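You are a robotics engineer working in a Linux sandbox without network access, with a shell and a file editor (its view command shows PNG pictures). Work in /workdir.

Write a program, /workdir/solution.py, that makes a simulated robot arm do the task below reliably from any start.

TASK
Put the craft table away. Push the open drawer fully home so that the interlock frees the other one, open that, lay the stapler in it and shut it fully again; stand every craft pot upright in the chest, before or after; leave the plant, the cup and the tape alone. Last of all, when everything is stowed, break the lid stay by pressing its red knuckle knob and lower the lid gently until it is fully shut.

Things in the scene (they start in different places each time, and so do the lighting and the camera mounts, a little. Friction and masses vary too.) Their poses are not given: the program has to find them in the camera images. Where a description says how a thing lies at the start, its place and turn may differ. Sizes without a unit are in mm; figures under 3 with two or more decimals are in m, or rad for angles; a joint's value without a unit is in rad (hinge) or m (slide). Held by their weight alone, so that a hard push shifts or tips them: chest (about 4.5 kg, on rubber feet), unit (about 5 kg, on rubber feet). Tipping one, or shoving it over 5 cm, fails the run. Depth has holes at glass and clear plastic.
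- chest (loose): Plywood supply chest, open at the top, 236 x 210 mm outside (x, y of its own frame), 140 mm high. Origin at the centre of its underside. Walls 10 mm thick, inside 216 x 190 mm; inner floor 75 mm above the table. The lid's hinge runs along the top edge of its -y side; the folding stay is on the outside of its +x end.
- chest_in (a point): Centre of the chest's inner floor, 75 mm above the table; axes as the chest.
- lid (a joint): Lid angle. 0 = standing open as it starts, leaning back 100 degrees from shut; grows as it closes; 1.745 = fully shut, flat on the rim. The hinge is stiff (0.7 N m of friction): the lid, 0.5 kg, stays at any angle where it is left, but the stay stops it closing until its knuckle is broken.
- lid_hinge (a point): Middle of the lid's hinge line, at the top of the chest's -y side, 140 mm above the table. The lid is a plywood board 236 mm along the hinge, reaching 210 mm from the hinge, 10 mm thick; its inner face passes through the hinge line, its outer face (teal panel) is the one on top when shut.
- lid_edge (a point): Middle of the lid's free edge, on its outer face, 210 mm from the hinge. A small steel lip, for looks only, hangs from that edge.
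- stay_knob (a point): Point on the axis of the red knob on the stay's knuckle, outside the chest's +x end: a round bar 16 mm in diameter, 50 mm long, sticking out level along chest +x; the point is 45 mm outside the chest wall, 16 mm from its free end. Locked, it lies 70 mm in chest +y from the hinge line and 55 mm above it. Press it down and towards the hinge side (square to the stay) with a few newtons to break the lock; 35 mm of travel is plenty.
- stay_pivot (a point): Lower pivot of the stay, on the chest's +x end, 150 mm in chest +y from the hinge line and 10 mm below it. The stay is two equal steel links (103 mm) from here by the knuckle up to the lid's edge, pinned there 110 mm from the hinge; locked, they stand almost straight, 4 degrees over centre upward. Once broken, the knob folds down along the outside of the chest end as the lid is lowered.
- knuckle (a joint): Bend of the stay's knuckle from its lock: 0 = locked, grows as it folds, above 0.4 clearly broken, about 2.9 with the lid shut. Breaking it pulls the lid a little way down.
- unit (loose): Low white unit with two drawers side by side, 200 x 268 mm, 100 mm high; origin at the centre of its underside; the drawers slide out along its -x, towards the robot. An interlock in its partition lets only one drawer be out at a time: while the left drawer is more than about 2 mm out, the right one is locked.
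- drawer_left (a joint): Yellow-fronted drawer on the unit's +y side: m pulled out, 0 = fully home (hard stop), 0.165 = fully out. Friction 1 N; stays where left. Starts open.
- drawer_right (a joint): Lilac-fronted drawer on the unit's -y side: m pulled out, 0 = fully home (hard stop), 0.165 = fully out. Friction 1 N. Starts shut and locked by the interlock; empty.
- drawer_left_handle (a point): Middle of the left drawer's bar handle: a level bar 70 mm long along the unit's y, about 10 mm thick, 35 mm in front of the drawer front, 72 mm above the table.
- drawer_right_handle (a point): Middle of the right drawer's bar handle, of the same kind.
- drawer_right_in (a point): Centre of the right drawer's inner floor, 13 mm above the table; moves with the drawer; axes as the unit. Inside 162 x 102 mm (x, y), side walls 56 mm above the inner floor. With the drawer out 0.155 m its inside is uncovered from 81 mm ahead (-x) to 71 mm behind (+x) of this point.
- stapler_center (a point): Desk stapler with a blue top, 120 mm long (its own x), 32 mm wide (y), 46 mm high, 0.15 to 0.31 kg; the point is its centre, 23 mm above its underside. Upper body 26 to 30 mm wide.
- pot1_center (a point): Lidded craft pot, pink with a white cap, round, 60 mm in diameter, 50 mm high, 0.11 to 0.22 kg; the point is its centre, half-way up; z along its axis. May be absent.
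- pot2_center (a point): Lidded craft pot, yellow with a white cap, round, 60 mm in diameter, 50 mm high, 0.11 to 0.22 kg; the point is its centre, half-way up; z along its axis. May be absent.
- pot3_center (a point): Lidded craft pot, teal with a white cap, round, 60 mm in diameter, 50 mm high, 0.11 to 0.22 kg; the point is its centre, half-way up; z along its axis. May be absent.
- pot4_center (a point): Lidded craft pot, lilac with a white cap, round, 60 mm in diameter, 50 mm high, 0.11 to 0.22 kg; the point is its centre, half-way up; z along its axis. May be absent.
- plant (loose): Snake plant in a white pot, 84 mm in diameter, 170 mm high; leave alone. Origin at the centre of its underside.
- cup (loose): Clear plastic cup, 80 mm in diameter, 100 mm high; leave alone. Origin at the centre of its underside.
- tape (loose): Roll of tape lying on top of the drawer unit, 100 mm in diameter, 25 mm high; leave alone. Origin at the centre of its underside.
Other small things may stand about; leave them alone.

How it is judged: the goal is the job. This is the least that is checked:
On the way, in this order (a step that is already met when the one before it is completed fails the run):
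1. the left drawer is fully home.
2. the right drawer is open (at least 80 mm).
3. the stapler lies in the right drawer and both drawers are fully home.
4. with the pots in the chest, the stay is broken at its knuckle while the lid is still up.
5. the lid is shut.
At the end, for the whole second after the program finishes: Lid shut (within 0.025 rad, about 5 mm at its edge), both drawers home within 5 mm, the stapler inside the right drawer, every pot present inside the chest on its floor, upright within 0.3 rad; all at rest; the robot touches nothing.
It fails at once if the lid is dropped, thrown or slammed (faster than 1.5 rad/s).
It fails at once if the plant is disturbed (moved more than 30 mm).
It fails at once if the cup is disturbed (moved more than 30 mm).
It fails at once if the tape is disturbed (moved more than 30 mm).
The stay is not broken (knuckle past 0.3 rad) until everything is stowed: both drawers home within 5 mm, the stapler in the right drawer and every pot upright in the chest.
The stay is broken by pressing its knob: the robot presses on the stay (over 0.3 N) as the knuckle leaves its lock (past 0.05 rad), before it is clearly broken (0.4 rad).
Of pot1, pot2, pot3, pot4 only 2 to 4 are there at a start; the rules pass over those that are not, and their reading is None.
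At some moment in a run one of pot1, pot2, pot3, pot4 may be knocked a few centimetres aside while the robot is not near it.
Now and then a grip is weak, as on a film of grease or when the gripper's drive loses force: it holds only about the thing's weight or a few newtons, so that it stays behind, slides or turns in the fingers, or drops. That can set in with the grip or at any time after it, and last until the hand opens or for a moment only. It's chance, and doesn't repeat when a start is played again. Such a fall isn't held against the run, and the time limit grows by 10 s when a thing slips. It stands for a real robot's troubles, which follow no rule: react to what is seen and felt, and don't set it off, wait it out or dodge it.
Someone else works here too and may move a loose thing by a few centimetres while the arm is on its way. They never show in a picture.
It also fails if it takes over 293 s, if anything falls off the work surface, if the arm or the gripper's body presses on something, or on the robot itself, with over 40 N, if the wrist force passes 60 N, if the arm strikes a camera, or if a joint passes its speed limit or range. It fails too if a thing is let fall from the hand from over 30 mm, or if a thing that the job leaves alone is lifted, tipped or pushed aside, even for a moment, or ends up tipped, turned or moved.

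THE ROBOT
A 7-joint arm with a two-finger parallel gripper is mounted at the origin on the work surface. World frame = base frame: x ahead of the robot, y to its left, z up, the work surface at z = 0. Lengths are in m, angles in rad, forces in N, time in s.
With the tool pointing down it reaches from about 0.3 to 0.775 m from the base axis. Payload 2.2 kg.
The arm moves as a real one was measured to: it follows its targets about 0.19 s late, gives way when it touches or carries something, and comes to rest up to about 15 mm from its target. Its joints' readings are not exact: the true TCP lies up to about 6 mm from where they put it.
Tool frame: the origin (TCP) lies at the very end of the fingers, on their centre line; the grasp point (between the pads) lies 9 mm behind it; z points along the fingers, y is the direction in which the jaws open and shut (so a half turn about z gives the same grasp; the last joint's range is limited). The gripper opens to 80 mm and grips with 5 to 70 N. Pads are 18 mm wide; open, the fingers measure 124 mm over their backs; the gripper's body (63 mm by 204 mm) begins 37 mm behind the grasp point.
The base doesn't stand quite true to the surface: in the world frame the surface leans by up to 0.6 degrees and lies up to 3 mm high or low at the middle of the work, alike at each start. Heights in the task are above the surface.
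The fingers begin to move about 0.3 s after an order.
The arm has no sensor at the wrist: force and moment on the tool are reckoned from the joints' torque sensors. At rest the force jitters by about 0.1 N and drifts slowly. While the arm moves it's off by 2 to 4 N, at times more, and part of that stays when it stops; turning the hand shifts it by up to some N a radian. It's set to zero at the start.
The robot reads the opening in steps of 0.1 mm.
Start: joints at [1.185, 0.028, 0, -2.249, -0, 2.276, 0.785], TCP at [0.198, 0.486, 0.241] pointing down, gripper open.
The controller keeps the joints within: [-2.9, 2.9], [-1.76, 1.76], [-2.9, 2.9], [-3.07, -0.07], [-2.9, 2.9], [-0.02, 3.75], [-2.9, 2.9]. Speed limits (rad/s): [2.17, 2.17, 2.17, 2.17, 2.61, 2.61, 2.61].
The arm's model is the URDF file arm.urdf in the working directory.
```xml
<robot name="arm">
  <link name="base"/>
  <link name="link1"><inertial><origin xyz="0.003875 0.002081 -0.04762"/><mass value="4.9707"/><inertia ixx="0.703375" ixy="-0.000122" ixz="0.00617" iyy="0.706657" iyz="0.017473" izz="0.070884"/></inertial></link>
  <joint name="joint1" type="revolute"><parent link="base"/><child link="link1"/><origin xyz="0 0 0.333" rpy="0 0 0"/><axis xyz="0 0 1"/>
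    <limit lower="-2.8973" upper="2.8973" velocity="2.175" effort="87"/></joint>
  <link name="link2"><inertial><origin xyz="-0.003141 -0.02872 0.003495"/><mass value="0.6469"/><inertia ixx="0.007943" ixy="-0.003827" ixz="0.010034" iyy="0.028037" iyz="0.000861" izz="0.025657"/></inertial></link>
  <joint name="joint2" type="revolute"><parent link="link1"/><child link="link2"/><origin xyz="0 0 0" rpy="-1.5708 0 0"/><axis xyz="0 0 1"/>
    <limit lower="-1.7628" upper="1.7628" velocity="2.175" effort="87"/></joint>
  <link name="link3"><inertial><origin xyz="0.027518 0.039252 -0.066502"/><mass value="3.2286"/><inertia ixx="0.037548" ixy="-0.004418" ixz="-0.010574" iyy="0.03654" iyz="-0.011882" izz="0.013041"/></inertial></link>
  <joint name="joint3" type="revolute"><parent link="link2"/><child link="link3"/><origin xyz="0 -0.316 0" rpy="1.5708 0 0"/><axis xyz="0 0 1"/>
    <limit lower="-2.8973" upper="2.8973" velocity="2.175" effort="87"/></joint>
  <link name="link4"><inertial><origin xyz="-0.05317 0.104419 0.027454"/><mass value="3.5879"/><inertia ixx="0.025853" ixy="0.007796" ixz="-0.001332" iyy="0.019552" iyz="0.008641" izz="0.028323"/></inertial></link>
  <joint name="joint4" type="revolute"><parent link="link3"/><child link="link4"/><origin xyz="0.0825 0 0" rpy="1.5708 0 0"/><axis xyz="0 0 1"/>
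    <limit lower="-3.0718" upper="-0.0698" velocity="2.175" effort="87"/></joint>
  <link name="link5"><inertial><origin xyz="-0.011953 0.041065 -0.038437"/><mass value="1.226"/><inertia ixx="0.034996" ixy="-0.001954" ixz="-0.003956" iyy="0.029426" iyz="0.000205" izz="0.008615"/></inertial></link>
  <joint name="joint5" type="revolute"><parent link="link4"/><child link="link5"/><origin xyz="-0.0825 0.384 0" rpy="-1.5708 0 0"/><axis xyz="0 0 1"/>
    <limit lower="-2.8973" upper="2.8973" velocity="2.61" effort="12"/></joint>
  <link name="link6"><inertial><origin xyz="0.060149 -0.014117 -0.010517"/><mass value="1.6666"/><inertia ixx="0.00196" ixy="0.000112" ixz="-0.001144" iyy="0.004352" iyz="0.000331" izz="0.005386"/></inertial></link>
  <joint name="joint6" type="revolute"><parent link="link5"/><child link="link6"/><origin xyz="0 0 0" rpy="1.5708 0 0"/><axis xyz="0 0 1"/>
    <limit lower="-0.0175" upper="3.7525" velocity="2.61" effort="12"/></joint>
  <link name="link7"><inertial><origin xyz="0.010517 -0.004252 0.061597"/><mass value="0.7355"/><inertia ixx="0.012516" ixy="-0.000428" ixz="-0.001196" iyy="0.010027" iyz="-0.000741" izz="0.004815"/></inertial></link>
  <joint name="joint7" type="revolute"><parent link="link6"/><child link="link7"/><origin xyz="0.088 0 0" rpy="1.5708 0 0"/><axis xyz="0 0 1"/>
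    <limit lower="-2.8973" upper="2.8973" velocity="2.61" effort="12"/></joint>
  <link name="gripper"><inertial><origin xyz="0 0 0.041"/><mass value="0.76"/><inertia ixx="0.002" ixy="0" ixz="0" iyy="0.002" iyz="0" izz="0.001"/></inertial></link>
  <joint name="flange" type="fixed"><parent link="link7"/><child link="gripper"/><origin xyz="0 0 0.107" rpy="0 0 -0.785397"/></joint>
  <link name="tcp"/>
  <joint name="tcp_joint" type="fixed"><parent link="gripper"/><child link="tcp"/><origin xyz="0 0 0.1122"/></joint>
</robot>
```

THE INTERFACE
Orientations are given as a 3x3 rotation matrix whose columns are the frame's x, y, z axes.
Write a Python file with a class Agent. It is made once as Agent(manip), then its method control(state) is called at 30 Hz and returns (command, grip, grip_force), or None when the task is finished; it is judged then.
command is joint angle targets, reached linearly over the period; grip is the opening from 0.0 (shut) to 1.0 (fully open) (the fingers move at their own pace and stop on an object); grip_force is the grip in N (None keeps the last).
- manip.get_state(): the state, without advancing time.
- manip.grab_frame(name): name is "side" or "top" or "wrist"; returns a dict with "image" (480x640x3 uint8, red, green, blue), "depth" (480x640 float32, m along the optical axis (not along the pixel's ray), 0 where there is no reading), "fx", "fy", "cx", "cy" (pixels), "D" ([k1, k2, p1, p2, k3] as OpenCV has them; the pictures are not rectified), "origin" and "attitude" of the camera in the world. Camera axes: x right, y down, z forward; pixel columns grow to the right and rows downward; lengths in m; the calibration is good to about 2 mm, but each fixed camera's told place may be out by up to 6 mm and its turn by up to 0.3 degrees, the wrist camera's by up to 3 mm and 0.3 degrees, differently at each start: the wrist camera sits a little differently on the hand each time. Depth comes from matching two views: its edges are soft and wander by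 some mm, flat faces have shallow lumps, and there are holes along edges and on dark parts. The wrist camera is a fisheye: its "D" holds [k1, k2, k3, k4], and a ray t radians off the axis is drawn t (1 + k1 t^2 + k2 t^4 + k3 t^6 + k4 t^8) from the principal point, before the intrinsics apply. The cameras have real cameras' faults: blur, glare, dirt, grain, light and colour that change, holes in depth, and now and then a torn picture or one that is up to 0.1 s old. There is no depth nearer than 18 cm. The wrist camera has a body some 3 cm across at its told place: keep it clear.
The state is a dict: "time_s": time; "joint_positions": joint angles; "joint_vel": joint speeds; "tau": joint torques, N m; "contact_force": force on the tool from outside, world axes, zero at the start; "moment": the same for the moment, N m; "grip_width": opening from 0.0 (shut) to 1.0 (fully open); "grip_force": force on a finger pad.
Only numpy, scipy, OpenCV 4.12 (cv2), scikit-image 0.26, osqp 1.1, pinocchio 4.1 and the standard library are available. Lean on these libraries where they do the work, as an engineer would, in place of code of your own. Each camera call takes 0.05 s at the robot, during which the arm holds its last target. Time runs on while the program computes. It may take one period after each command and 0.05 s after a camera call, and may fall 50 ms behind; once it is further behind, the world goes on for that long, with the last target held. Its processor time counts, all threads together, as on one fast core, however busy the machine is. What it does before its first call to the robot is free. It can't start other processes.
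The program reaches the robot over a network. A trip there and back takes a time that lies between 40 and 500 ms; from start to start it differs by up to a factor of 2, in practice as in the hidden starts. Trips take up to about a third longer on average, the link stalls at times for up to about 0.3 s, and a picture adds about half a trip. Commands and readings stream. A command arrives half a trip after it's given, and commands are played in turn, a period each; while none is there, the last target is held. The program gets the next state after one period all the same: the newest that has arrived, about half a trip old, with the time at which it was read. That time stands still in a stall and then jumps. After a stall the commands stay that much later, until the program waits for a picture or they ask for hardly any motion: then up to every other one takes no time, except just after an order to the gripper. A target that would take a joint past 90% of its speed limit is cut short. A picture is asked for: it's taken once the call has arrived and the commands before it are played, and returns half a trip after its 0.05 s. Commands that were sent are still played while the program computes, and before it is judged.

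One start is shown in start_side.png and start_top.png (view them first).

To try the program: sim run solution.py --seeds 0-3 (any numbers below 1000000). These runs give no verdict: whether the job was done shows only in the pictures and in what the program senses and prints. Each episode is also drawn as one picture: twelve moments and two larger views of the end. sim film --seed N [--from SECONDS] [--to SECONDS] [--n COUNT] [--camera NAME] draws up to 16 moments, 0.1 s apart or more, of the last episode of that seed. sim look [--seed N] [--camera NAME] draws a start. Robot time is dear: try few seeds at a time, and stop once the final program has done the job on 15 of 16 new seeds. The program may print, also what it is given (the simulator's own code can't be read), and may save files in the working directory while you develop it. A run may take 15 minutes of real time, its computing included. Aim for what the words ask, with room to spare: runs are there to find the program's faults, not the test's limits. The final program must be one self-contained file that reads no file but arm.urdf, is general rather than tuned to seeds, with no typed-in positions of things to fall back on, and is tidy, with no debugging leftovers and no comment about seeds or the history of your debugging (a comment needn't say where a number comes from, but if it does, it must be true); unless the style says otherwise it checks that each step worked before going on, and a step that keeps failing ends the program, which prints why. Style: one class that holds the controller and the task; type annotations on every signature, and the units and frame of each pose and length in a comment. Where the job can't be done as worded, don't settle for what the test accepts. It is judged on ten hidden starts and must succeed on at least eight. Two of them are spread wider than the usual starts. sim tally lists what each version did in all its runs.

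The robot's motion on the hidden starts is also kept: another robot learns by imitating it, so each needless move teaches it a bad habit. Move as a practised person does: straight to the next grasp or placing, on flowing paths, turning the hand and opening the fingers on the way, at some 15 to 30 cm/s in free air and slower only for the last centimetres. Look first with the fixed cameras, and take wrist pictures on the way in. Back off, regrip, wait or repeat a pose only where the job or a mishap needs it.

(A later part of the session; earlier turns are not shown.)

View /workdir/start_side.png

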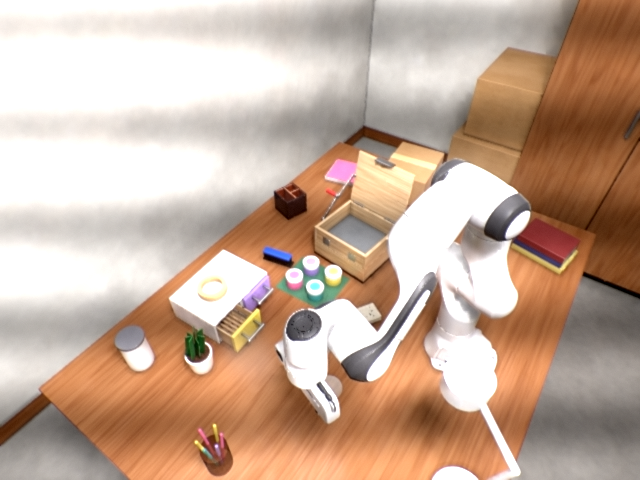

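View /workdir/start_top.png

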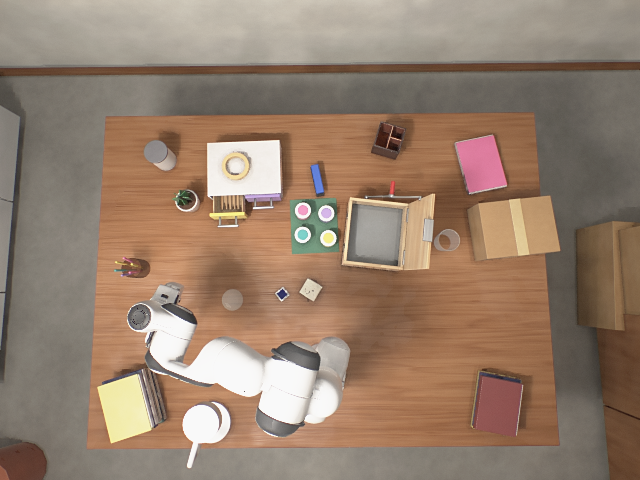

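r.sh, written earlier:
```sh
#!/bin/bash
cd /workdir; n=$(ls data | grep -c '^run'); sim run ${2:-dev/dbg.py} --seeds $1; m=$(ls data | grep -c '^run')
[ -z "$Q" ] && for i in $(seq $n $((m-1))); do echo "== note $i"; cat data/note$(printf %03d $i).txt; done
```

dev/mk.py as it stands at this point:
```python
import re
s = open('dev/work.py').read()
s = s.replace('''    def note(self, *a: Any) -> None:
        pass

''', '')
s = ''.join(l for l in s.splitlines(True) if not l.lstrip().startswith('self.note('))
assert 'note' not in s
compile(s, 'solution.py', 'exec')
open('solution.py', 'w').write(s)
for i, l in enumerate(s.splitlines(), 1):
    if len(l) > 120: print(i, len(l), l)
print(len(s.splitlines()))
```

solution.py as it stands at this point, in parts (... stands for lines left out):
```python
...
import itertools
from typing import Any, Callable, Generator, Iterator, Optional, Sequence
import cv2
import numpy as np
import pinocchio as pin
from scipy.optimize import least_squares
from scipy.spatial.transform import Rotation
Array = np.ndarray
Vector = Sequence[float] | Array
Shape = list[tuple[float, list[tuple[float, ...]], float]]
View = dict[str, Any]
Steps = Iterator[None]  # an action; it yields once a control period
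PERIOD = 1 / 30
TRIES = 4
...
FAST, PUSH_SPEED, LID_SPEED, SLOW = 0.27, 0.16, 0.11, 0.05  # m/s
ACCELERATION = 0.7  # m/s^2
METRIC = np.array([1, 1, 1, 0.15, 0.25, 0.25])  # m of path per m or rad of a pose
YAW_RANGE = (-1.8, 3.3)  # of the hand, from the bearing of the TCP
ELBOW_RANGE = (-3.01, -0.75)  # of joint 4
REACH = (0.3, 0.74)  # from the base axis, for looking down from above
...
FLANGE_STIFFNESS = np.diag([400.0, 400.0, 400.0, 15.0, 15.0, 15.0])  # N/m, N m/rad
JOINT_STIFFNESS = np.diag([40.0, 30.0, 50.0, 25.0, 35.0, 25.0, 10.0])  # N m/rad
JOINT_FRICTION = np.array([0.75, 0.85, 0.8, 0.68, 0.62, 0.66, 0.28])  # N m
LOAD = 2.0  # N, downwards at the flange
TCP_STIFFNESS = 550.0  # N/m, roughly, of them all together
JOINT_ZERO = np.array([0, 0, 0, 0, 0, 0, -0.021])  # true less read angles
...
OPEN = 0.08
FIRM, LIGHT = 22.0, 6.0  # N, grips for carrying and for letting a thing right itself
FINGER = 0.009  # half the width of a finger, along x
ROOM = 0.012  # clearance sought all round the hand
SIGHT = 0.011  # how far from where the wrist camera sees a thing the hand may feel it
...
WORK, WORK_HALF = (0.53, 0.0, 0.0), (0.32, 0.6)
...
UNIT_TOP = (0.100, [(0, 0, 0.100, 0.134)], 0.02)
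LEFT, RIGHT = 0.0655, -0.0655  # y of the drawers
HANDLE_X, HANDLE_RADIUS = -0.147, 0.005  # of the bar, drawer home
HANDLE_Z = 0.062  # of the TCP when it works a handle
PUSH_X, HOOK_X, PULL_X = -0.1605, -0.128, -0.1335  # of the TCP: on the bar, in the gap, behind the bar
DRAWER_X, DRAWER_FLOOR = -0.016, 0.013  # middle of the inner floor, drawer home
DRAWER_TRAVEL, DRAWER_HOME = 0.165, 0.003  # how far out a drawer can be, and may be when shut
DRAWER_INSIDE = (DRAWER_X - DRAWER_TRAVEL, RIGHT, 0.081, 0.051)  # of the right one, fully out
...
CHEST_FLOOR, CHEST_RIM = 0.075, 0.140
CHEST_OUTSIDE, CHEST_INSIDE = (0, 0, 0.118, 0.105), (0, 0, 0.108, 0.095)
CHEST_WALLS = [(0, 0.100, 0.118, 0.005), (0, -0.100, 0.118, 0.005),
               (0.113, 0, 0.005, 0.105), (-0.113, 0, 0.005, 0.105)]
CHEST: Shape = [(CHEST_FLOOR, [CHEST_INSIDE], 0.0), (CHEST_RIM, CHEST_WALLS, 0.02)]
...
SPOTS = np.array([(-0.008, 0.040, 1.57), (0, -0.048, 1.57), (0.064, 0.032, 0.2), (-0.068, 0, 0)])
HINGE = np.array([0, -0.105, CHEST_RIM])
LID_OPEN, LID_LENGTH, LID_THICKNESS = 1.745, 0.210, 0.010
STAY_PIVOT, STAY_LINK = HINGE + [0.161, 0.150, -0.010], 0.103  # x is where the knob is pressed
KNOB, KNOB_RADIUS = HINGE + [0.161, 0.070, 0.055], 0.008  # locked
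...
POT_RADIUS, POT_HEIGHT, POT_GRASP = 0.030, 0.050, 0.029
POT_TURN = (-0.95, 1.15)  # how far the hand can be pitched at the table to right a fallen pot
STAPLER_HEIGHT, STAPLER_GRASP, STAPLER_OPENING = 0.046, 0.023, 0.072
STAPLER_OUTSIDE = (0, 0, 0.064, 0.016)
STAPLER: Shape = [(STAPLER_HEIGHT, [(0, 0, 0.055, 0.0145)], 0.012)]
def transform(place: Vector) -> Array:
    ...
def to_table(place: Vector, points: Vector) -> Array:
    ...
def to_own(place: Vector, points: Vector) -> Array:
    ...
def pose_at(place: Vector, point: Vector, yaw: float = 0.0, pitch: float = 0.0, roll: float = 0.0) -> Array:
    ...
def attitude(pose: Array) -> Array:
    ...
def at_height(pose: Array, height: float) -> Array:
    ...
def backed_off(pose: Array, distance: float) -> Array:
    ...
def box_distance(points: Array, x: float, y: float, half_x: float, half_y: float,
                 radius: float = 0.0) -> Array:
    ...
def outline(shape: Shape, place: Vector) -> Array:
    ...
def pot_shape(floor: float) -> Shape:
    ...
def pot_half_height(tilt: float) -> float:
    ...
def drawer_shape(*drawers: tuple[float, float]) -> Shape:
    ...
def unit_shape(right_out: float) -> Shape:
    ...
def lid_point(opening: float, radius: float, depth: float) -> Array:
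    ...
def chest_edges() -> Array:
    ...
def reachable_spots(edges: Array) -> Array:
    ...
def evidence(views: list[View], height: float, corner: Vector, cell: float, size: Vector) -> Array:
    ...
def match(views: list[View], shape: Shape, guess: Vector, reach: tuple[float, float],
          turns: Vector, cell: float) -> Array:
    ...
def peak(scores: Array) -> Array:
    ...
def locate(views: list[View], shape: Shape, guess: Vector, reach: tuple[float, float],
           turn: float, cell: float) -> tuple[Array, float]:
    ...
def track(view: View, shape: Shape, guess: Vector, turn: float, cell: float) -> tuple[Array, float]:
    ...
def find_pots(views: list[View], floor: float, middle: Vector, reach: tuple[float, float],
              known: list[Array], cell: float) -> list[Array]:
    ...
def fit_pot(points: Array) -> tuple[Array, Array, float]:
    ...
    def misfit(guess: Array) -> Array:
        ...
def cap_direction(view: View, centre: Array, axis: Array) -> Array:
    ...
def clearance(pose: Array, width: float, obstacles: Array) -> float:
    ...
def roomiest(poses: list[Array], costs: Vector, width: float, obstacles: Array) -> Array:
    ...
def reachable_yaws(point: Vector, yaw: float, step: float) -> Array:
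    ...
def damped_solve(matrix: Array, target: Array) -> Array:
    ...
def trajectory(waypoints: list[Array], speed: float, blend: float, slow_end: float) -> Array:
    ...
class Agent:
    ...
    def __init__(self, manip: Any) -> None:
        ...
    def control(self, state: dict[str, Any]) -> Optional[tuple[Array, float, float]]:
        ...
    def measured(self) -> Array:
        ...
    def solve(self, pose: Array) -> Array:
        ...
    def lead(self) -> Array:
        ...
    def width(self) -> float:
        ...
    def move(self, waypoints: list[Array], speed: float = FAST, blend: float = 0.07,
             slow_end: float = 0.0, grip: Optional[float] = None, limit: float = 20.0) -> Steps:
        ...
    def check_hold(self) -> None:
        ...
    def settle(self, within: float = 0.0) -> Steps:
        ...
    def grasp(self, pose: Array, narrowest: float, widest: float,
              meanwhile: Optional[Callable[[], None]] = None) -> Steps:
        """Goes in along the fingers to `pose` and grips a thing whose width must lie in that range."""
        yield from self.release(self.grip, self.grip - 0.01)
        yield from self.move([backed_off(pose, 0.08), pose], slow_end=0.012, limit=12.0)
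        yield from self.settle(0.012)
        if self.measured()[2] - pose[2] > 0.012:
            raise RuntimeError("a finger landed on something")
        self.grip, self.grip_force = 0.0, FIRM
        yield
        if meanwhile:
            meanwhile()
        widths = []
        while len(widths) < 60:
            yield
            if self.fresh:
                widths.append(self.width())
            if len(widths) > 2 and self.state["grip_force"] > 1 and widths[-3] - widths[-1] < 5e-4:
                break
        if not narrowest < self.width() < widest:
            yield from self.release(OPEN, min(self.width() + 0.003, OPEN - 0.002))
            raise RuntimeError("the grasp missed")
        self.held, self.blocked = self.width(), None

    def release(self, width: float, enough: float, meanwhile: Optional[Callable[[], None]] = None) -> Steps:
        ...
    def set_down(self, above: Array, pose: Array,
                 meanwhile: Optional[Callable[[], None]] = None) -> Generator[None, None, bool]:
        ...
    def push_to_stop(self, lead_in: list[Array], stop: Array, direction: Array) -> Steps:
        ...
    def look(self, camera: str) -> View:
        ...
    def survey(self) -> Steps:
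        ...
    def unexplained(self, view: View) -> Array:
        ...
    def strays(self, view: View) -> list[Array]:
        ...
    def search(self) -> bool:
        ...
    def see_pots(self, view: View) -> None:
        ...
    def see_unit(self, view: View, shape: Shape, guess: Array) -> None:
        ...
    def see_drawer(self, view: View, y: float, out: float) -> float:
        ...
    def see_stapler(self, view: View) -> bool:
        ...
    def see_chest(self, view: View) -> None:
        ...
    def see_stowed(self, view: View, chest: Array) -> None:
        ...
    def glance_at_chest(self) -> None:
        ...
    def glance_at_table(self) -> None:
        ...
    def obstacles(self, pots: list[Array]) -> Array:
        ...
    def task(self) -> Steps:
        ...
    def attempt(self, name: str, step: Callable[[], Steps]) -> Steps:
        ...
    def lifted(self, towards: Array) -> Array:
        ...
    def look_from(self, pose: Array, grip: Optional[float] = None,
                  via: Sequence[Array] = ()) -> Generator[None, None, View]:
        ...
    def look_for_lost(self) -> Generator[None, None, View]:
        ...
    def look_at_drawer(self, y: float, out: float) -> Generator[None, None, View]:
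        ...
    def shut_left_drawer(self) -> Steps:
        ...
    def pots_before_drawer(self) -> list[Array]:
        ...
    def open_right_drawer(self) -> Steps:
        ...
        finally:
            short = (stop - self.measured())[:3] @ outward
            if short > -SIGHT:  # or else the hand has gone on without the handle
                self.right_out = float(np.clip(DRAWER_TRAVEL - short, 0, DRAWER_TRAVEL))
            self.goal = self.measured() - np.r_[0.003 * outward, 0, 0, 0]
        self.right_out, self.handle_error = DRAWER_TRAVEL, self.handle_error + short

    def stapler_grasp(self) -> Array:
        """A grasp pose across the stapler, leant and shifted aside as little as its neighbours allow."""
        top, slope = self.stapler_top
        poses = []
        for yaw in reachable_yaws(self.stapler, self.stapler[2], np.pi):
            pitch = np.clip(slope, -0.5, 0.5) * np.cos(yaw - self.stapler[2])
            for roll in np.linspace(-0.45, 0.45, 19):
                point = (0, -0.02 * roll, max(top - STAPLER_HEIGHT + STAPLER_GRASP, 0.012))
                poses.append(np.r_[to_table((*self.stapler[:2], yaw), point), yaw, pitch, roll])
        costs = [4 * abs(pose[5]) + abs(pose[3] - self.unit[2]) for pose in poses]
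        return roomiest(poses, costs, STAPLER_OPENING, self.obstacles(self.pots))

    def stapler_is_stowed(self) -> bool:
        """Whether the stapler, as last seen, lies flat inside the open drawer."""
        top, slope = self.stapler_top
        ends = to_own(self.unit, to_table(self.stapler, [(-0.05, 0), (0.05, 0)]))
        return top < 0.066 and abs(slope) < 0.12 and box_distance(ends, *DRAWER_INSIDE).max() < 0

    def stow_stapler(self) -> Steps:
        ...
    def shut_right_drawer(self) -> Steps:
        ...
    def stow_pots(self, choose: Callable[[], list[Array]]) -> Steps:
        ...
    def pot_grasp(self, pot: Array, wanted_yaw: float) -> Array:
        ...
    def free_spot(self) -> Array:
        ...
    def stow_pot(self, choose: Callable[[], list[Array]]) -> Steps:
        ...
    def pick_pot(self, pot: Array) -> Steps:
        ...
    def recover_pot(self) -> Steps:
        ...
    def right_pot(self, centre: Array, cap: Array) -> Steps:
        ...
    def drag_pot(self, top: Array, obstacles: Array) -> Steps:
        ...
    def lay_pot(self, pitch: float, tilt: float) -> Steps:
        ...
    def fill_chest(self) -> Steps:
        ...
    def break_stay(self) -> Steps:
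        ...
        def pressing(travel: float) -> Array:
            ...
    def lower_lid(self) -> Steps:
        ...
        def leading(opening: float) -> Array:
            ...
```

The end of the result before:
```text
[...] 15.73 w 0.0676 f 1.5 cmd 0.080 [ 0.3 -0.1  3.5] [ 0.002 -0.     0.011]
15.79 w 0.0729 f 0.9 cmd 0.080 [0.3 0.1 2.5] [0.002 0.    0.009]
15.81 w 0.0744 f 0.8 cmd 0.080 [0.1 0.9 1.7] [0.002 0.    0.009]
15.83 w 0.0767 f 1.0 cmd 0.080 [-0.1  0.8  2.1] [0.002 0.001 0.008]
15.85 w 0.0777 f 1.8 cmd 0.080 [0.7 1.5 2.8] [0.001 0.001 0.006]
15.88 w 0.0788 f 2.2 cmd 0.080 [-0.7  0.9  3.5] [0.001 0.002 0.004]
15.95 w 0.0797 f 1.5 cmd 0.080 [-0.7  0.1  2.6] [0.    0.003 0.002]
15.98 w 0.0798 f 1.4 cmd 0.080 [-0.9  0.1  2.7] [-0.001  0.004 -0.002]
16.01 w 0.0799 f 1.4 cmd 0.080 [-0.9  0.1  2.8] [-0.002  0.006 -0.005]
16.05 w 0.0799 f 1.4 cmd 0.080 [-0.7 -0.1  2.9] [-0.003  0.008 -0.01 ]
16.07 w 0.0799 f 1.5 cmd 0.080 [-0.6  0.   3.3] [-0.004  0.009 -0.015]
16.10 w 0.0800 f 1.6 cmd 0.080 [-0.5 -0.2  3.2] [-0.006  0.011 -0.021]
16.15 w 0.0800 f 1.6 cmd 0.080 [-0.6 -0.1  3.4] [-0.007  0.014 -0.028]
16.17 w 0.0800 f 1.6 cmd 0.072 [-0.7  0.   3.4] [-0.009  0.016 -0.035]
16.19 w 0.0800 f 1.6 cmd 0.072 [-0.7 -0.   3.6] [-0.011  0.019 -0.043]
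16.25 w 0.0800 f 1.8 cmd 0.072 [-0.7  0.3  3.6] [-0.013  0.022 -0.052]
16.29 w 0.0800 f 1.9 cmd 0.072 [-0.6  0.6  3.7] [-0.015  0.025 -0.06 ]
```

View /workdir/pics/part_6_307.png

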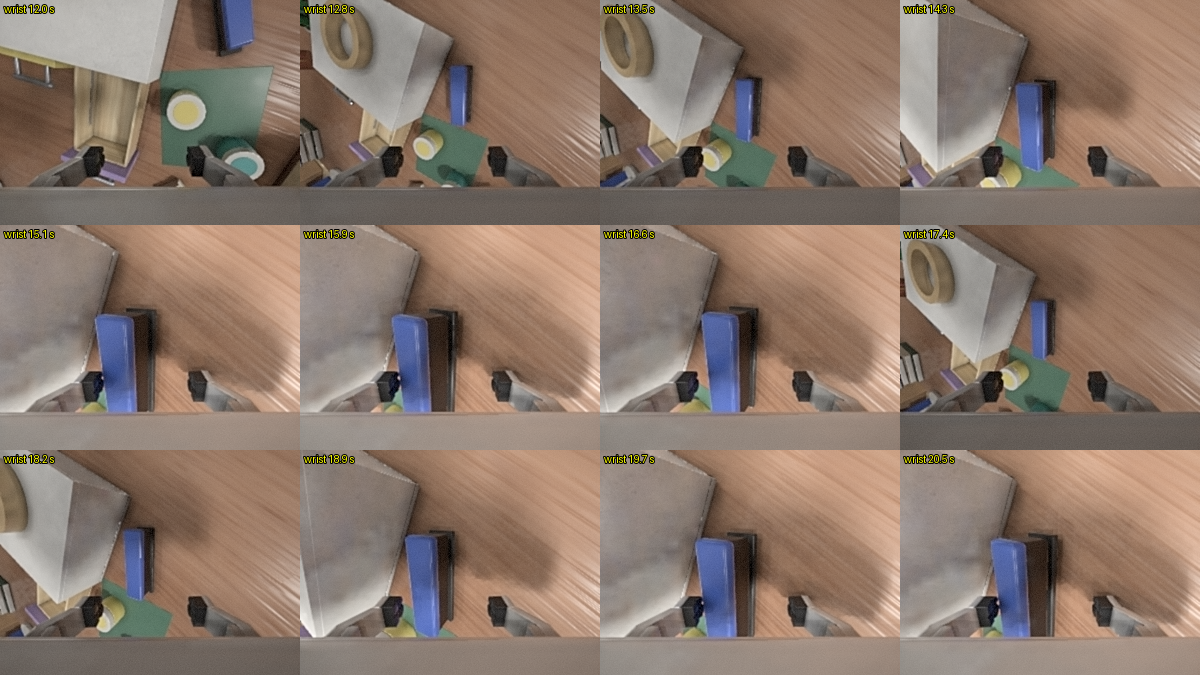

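```bash
cd /workdir && cat > dev/ed12.py <<'EOF'
s = open('dev/work.py').read()
def rep(a, b):
    global s
    assert s.count(a) == 1, (a, s.count(a))
    s = s.replace(a, b)
rep('''        self.grip, self.grip_force = 0.0, FIRM
        yield
        if meanwhile:
            meanwhile()
        widths = []
''', '''        self.grip, self.grip_force = 0.0, FIRM
        widths = [self.width()]
        yield
        if meanwhile:
            meanwhile()
''')
rep('''            if len(widths) > 2 and self.state["grip_force"] > 1 and widths[-3] - widths[-1] < 5e-4:
''', '''            have_moved = len(widths) > 3 and widths[0] - widths[-1] > 0.002
            if have_moved and widths[-3] - widths[-1] < 5e-4 and self.state["grip_force"] > 1:
''')
a = s.index('    def stapler_grasp('); b = s.index('    def stapler_is_stowed(')
s = s[:a] + '''    def stapler_grasp(self) -> Array:
        """A grasp pose across the stapler, leant aside as little as its neighbours allow."""
        top, slope = self.stapler_top
        height = max(top - STAPLER_HEIGHT + STAPLER_GRASP, 0.012)
        poses = []
        for yaw in reachable_yaws(self.stapler, self.stapler[2], np.pi):
            pitch = np.clip(slope, -0.5, 0.5) * np.cos(yaw - self.stapler[2])
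            poses += [np.array([*self.stapler[:2], height, yaw, pitch, roll]) for roll in np.linspace(-0.45, 0.45, 19)]
        costs = [4 * abs(pose[5]) + abs(pose[3] - self.unit[2]) for pose in poses]
        return roomiest(poses, costs, STAPLER_OPENING, self.obstacles(self.pots))

''' + s[b:]
open('dev/work.py', 'w').write(s)
EOF
python3 dev/ed12.py; python3 dev/mk.py; dev/r.sh 307 2>&1 | head -70; sim film --seed 307 --from 14 --to 22 --n 12 --camera wrist
```

View /workdir/pics/film_69_304.png

View /workdir/pics/film_69_305.png

View /workdir/pics/film_69_306.png

```text
1239
seed 307: ran (57.93 s, 0.54 s of it while the program computed)
  peaks (forces smoothed over 0.04 s; joint_speed as a share of its limit): {'wrist_N': 15.38, 'joint_speed': 0.68}
  printed:
    log 33
    The table is put away.
seed 307 drawn, picture: /workdir/pics/film_71_307.png
1 run
== note 33
0.0 STEP finding the things
0.0 unit [0.595  0.3225 0.0713] 0.7890
0.0 chest [ 0.4032 -0.2152  0.1558] 0.4170
0.0 stapler [0.6362 0.1185 0.6414] 0.8727
0.0 survey [0.5938 0.3226 0.0839] [ 0.4044 -0.2134  0.1497] [0.6354 0.1185 0.6353] 0.0620 [0.4788 0.1153] [ 0.4323 -0.0054]
0.7 STEP shutting the left drawer
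2.2 handle [0.3836 0.3576 0.0999] 0.7850
2.2 unit [0.6011 0.3145 0.1005] 0.5587
2.2 pots [0.4788 0.1153] [ 0.4323 -0.0054]
5.5 push 0.0172 11.8782 [-0.0039 -0.0035  0.0004 -0.0002 -0.0217 -0.0149]
5.5 STEP opening the right drawer
7.8 hook [-0.001  -0.0014  0.005   0.     -0.0018 -0.0013]
10.1 push 0.0138 8.9285 [ 0.0007  0.001  -0.0009 -0.005   0.0069  0.0052]
10.1 STEP stowing the stapler
12.6 pots [0.4884 0.1035] [ 0.4323 -0.0054]
12.6 stapler [0.6421 0.1054 0.6012] 0.7811
12.6 grasp [0.6421 0.1054 0.023  0.6012 0.     0.45  ]
15.9 held 0.0368 19.0651 [0.0013 0.0037 0.0054 0.0003 0.0064 0.0004]
18.4 unit [0.6012 0.3121 0.102 ] 0.2745
20.9 down [0.4238 0.2281 0.036  0.102  0.     0.    ] [-0.0016 -0.002   0.0085 -0.0037 -0.0046 -0.001 ]
21.5 STEP shutting the right drawer
25.5 push 0.0133 5.7682 [-0.0001 -0.0019  0.0003 -0.0009 -0.0144 -0.0076]
25.5 STEP filling the chest
25.5 STEP stowing a pot
27.4 pots [0.4845 0.1093] [ 0.4352 -0.0116]
27.4 grasp [0.4845 0.1093 0.029  1.7204 0.     0.    ]
30.3 held 0.0590 21.9874 [ 0.0006 -0.0002  0.0002  0.0004 -0.0004 -0.0007]
32.7 chest [ 0.406  -0.2258  0.1379] 0.3518
32.7 stowed 
34.7 down [ 0.3926 -0.1873  0.104   1.7086  0.      0.    ] [-0.0012  0.0011  0.0078 -0.0014  0.0017  0.0039]
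35.2 STEP stowing a pot
36.7 pots [ 0.4335 -0.0132]
36.7 grasp [ 0.4335 -0.0132  0.029   1.7086  0.      0.    ]
38.6 glance [ 0.4055 -0.2141  0.1399] 0.4964
38.6 stowed [-0.0038  0.0409]
39.3 held 0.0591 21.9891 [ 0.0006 -0.0004 -0.0004 -0.002   0.0011 -0.0001]
41.3 chest [ 0.4063 -0.227   0.1319] 0.3682
41.3 stowed [-0.0066  0.0421]
43.3 down [ 0.4126 -0.2746  0.104   1.7026  0.      0.    ] [-0.0015  0.0017  0.0072 -0.0018  0.004   0.0051]
43.4 table 
45.1 chest [ 0.4059 -0.2267  0.1391] 0.4822
45.1 stowed [ 0.0022 -0.0469] [-0.0057  0.0405]
45.1 STEP breaking the stay
48.3 pressed [-0.0017  0.003   0.0133 -0.0074 -0.0033 -0.0073]
49.6 chest [ 0.4071 -0.227   0.1388] 0.5025
49.6 stowed [ 0.0024 -0.0471] [-0.0058  0.0411]
49.6 knob 180 0.1749
49.6 STEP lowering the lid
55.2 shut [ 0.0018 -0.0011  0.0042 -0.0025 -0.0004 -0.0065] [-7.8945  1.0641 13.1016]
56.3 lid 3194 0.1513
picture: /workdir/pics/part_7_307.png
```

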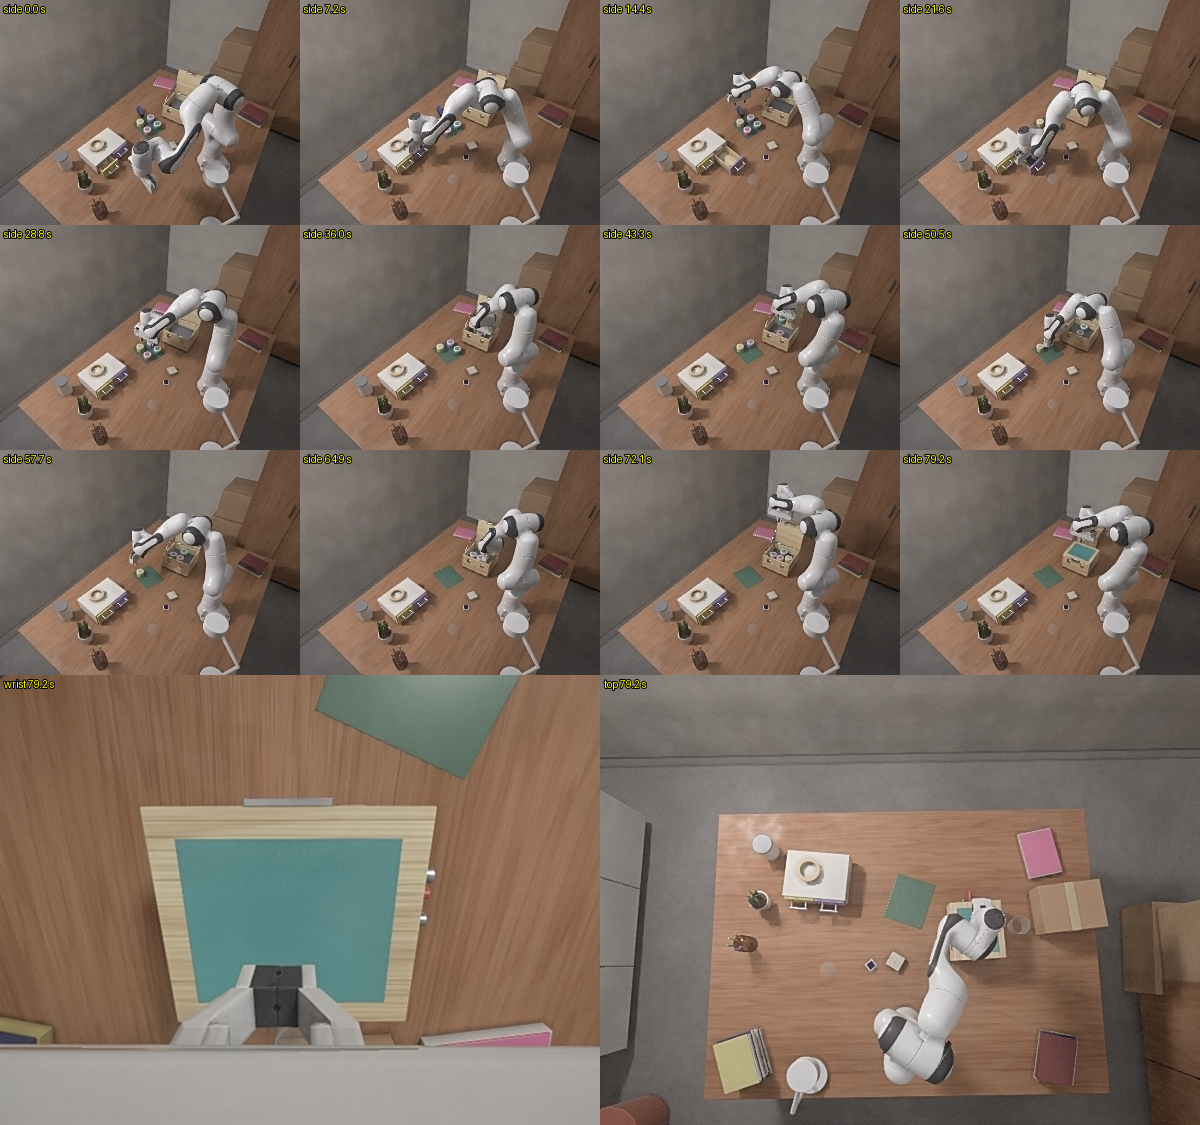

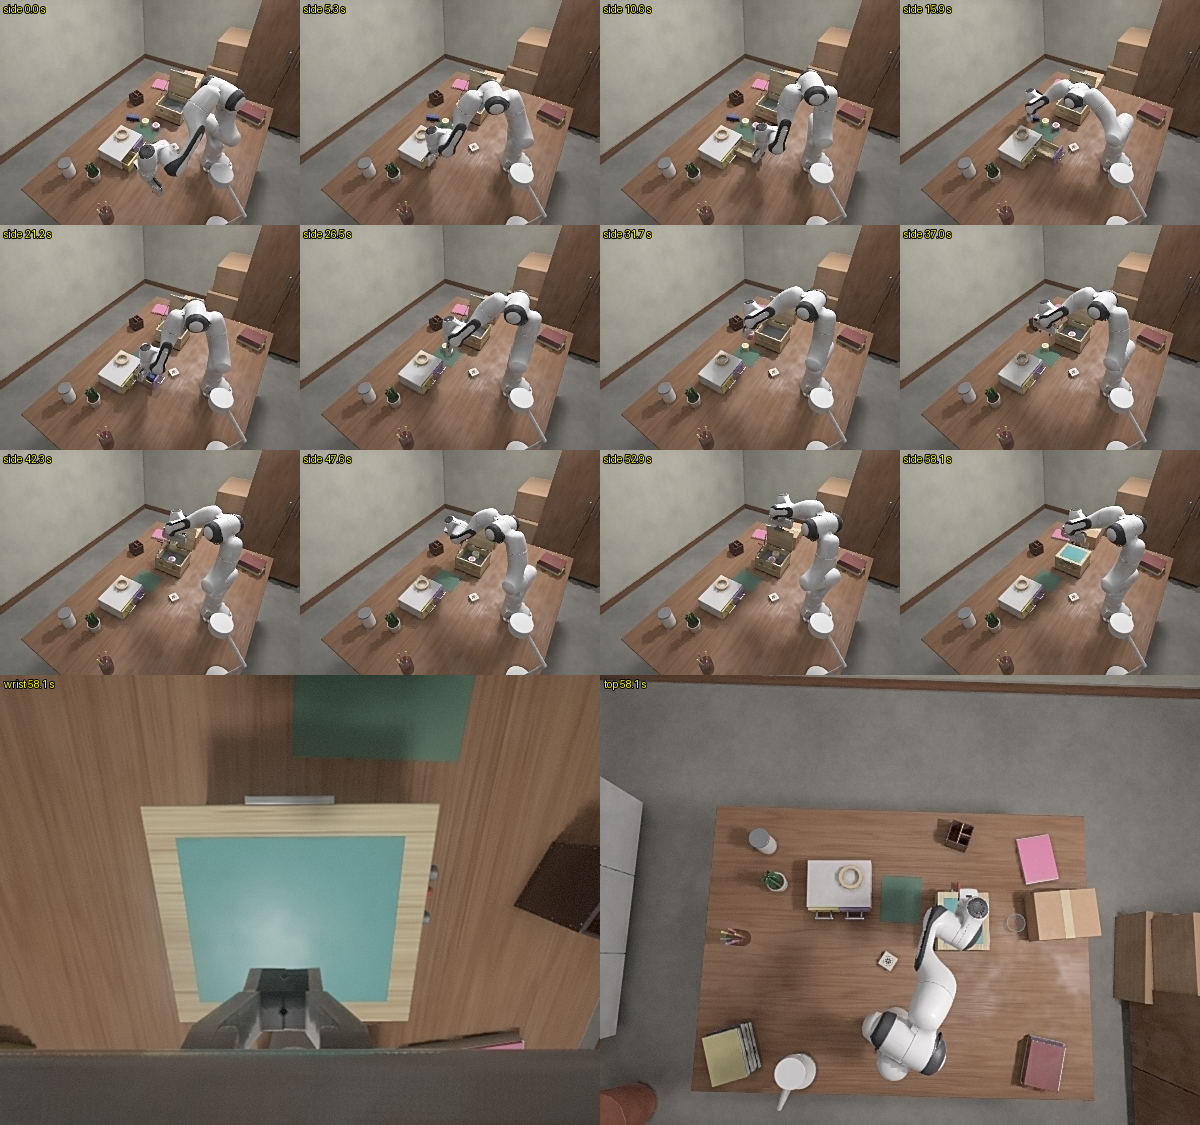

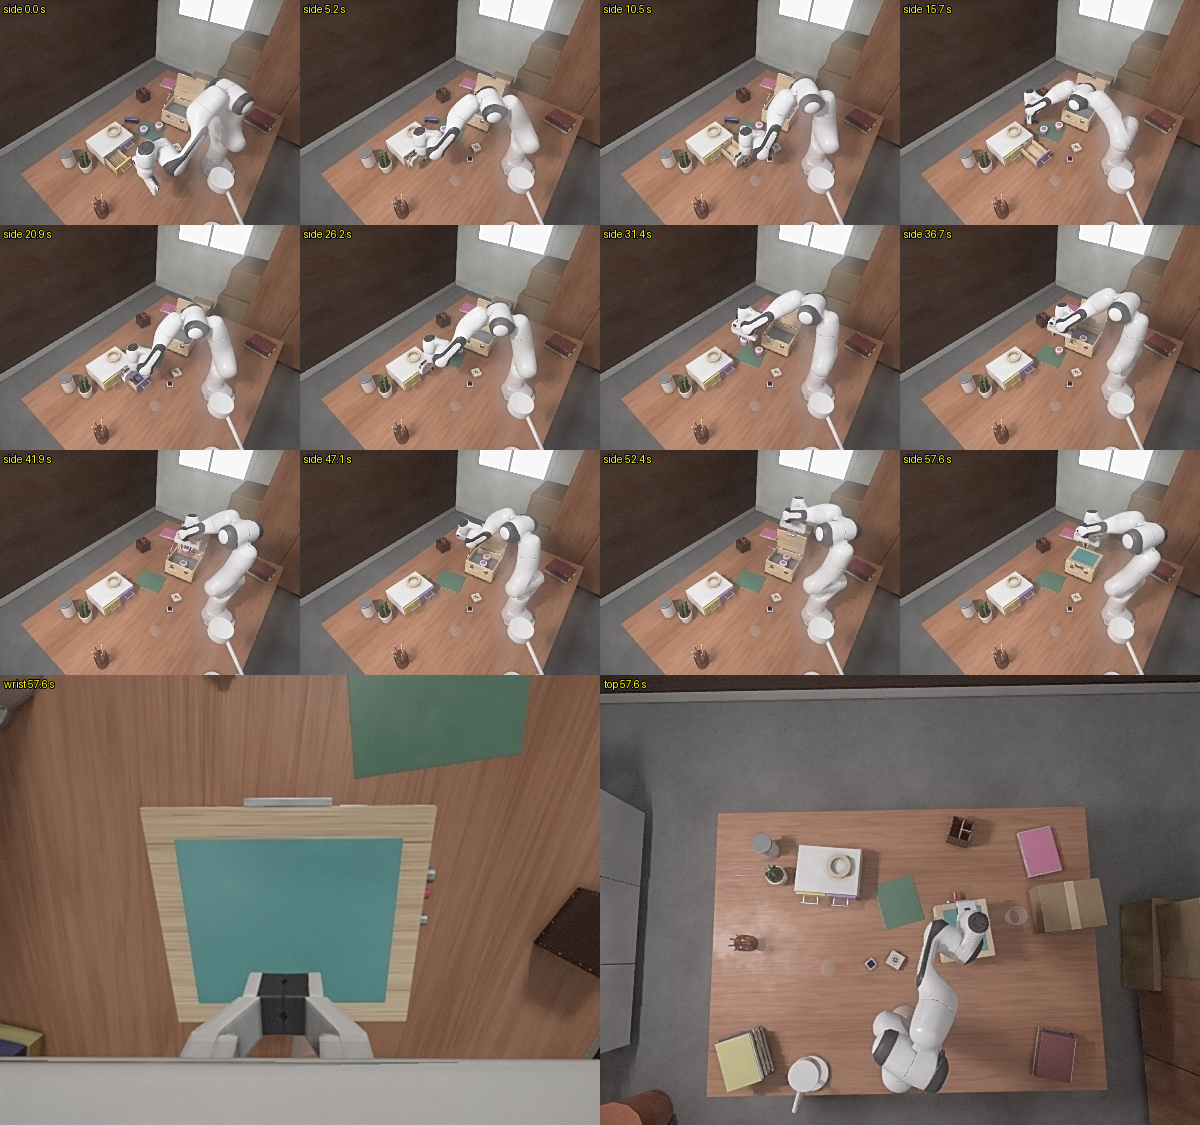

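View /workdir/pics/part_7_307.png

```bash
cd /workdir && mkdir -p data/sv && cat > dev/sv.py <<'EOF'
import sys, pickle, os, time, numpy as np
class Agent:
    def __init__(s,m): s.m=m
    def control(s,st):
        d={n:s.m.grab_frame(n) for n in ('top','side')}
        pickle.dump(d,open('/workdir/data/sv/%d_%d.pkl'%(time.time()*1000,os.getpid()),'wb'))
        return None
EOF
time sim run dev/sv.py --seeds 400-431 | tail -3; ls data/sv | wc -l
```

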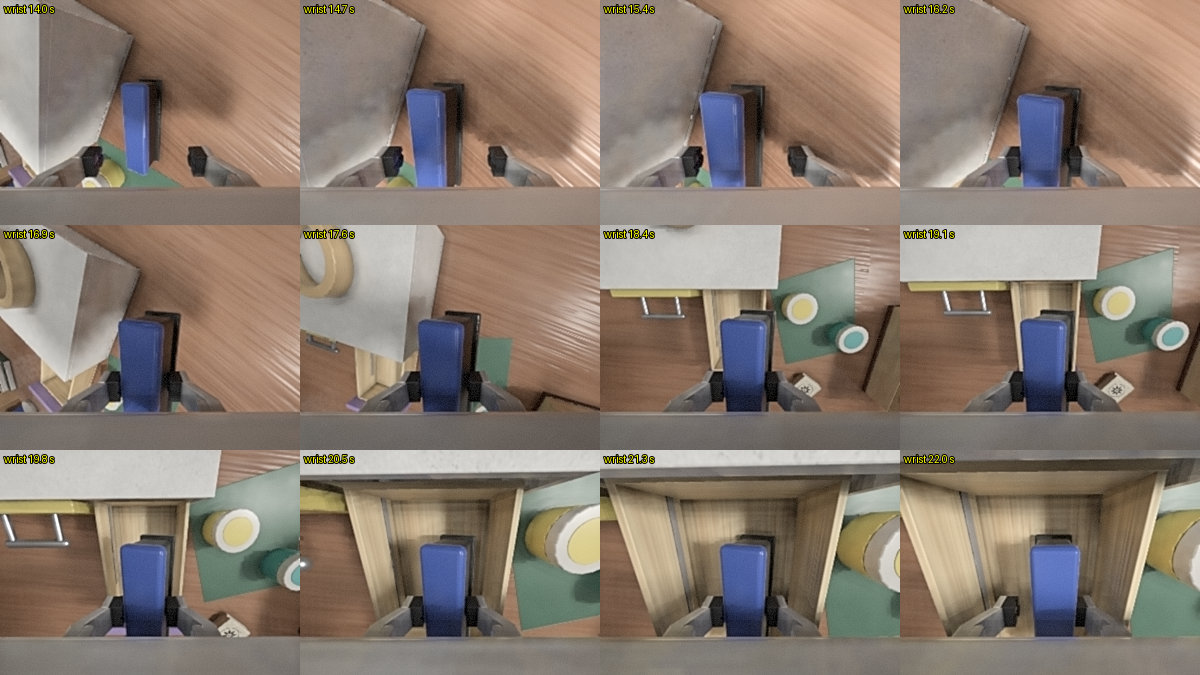

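```text
seed 431: ran (1.6 s)
  peaks (forces smoothed over 0.04 s; joint_speed as a share of its limit): {'wrist_N': 0.04, 'joint_speed': 0.0}
32 run
32

real	1m22.117s
user	0m0.035s
sys	0m0.009s
```

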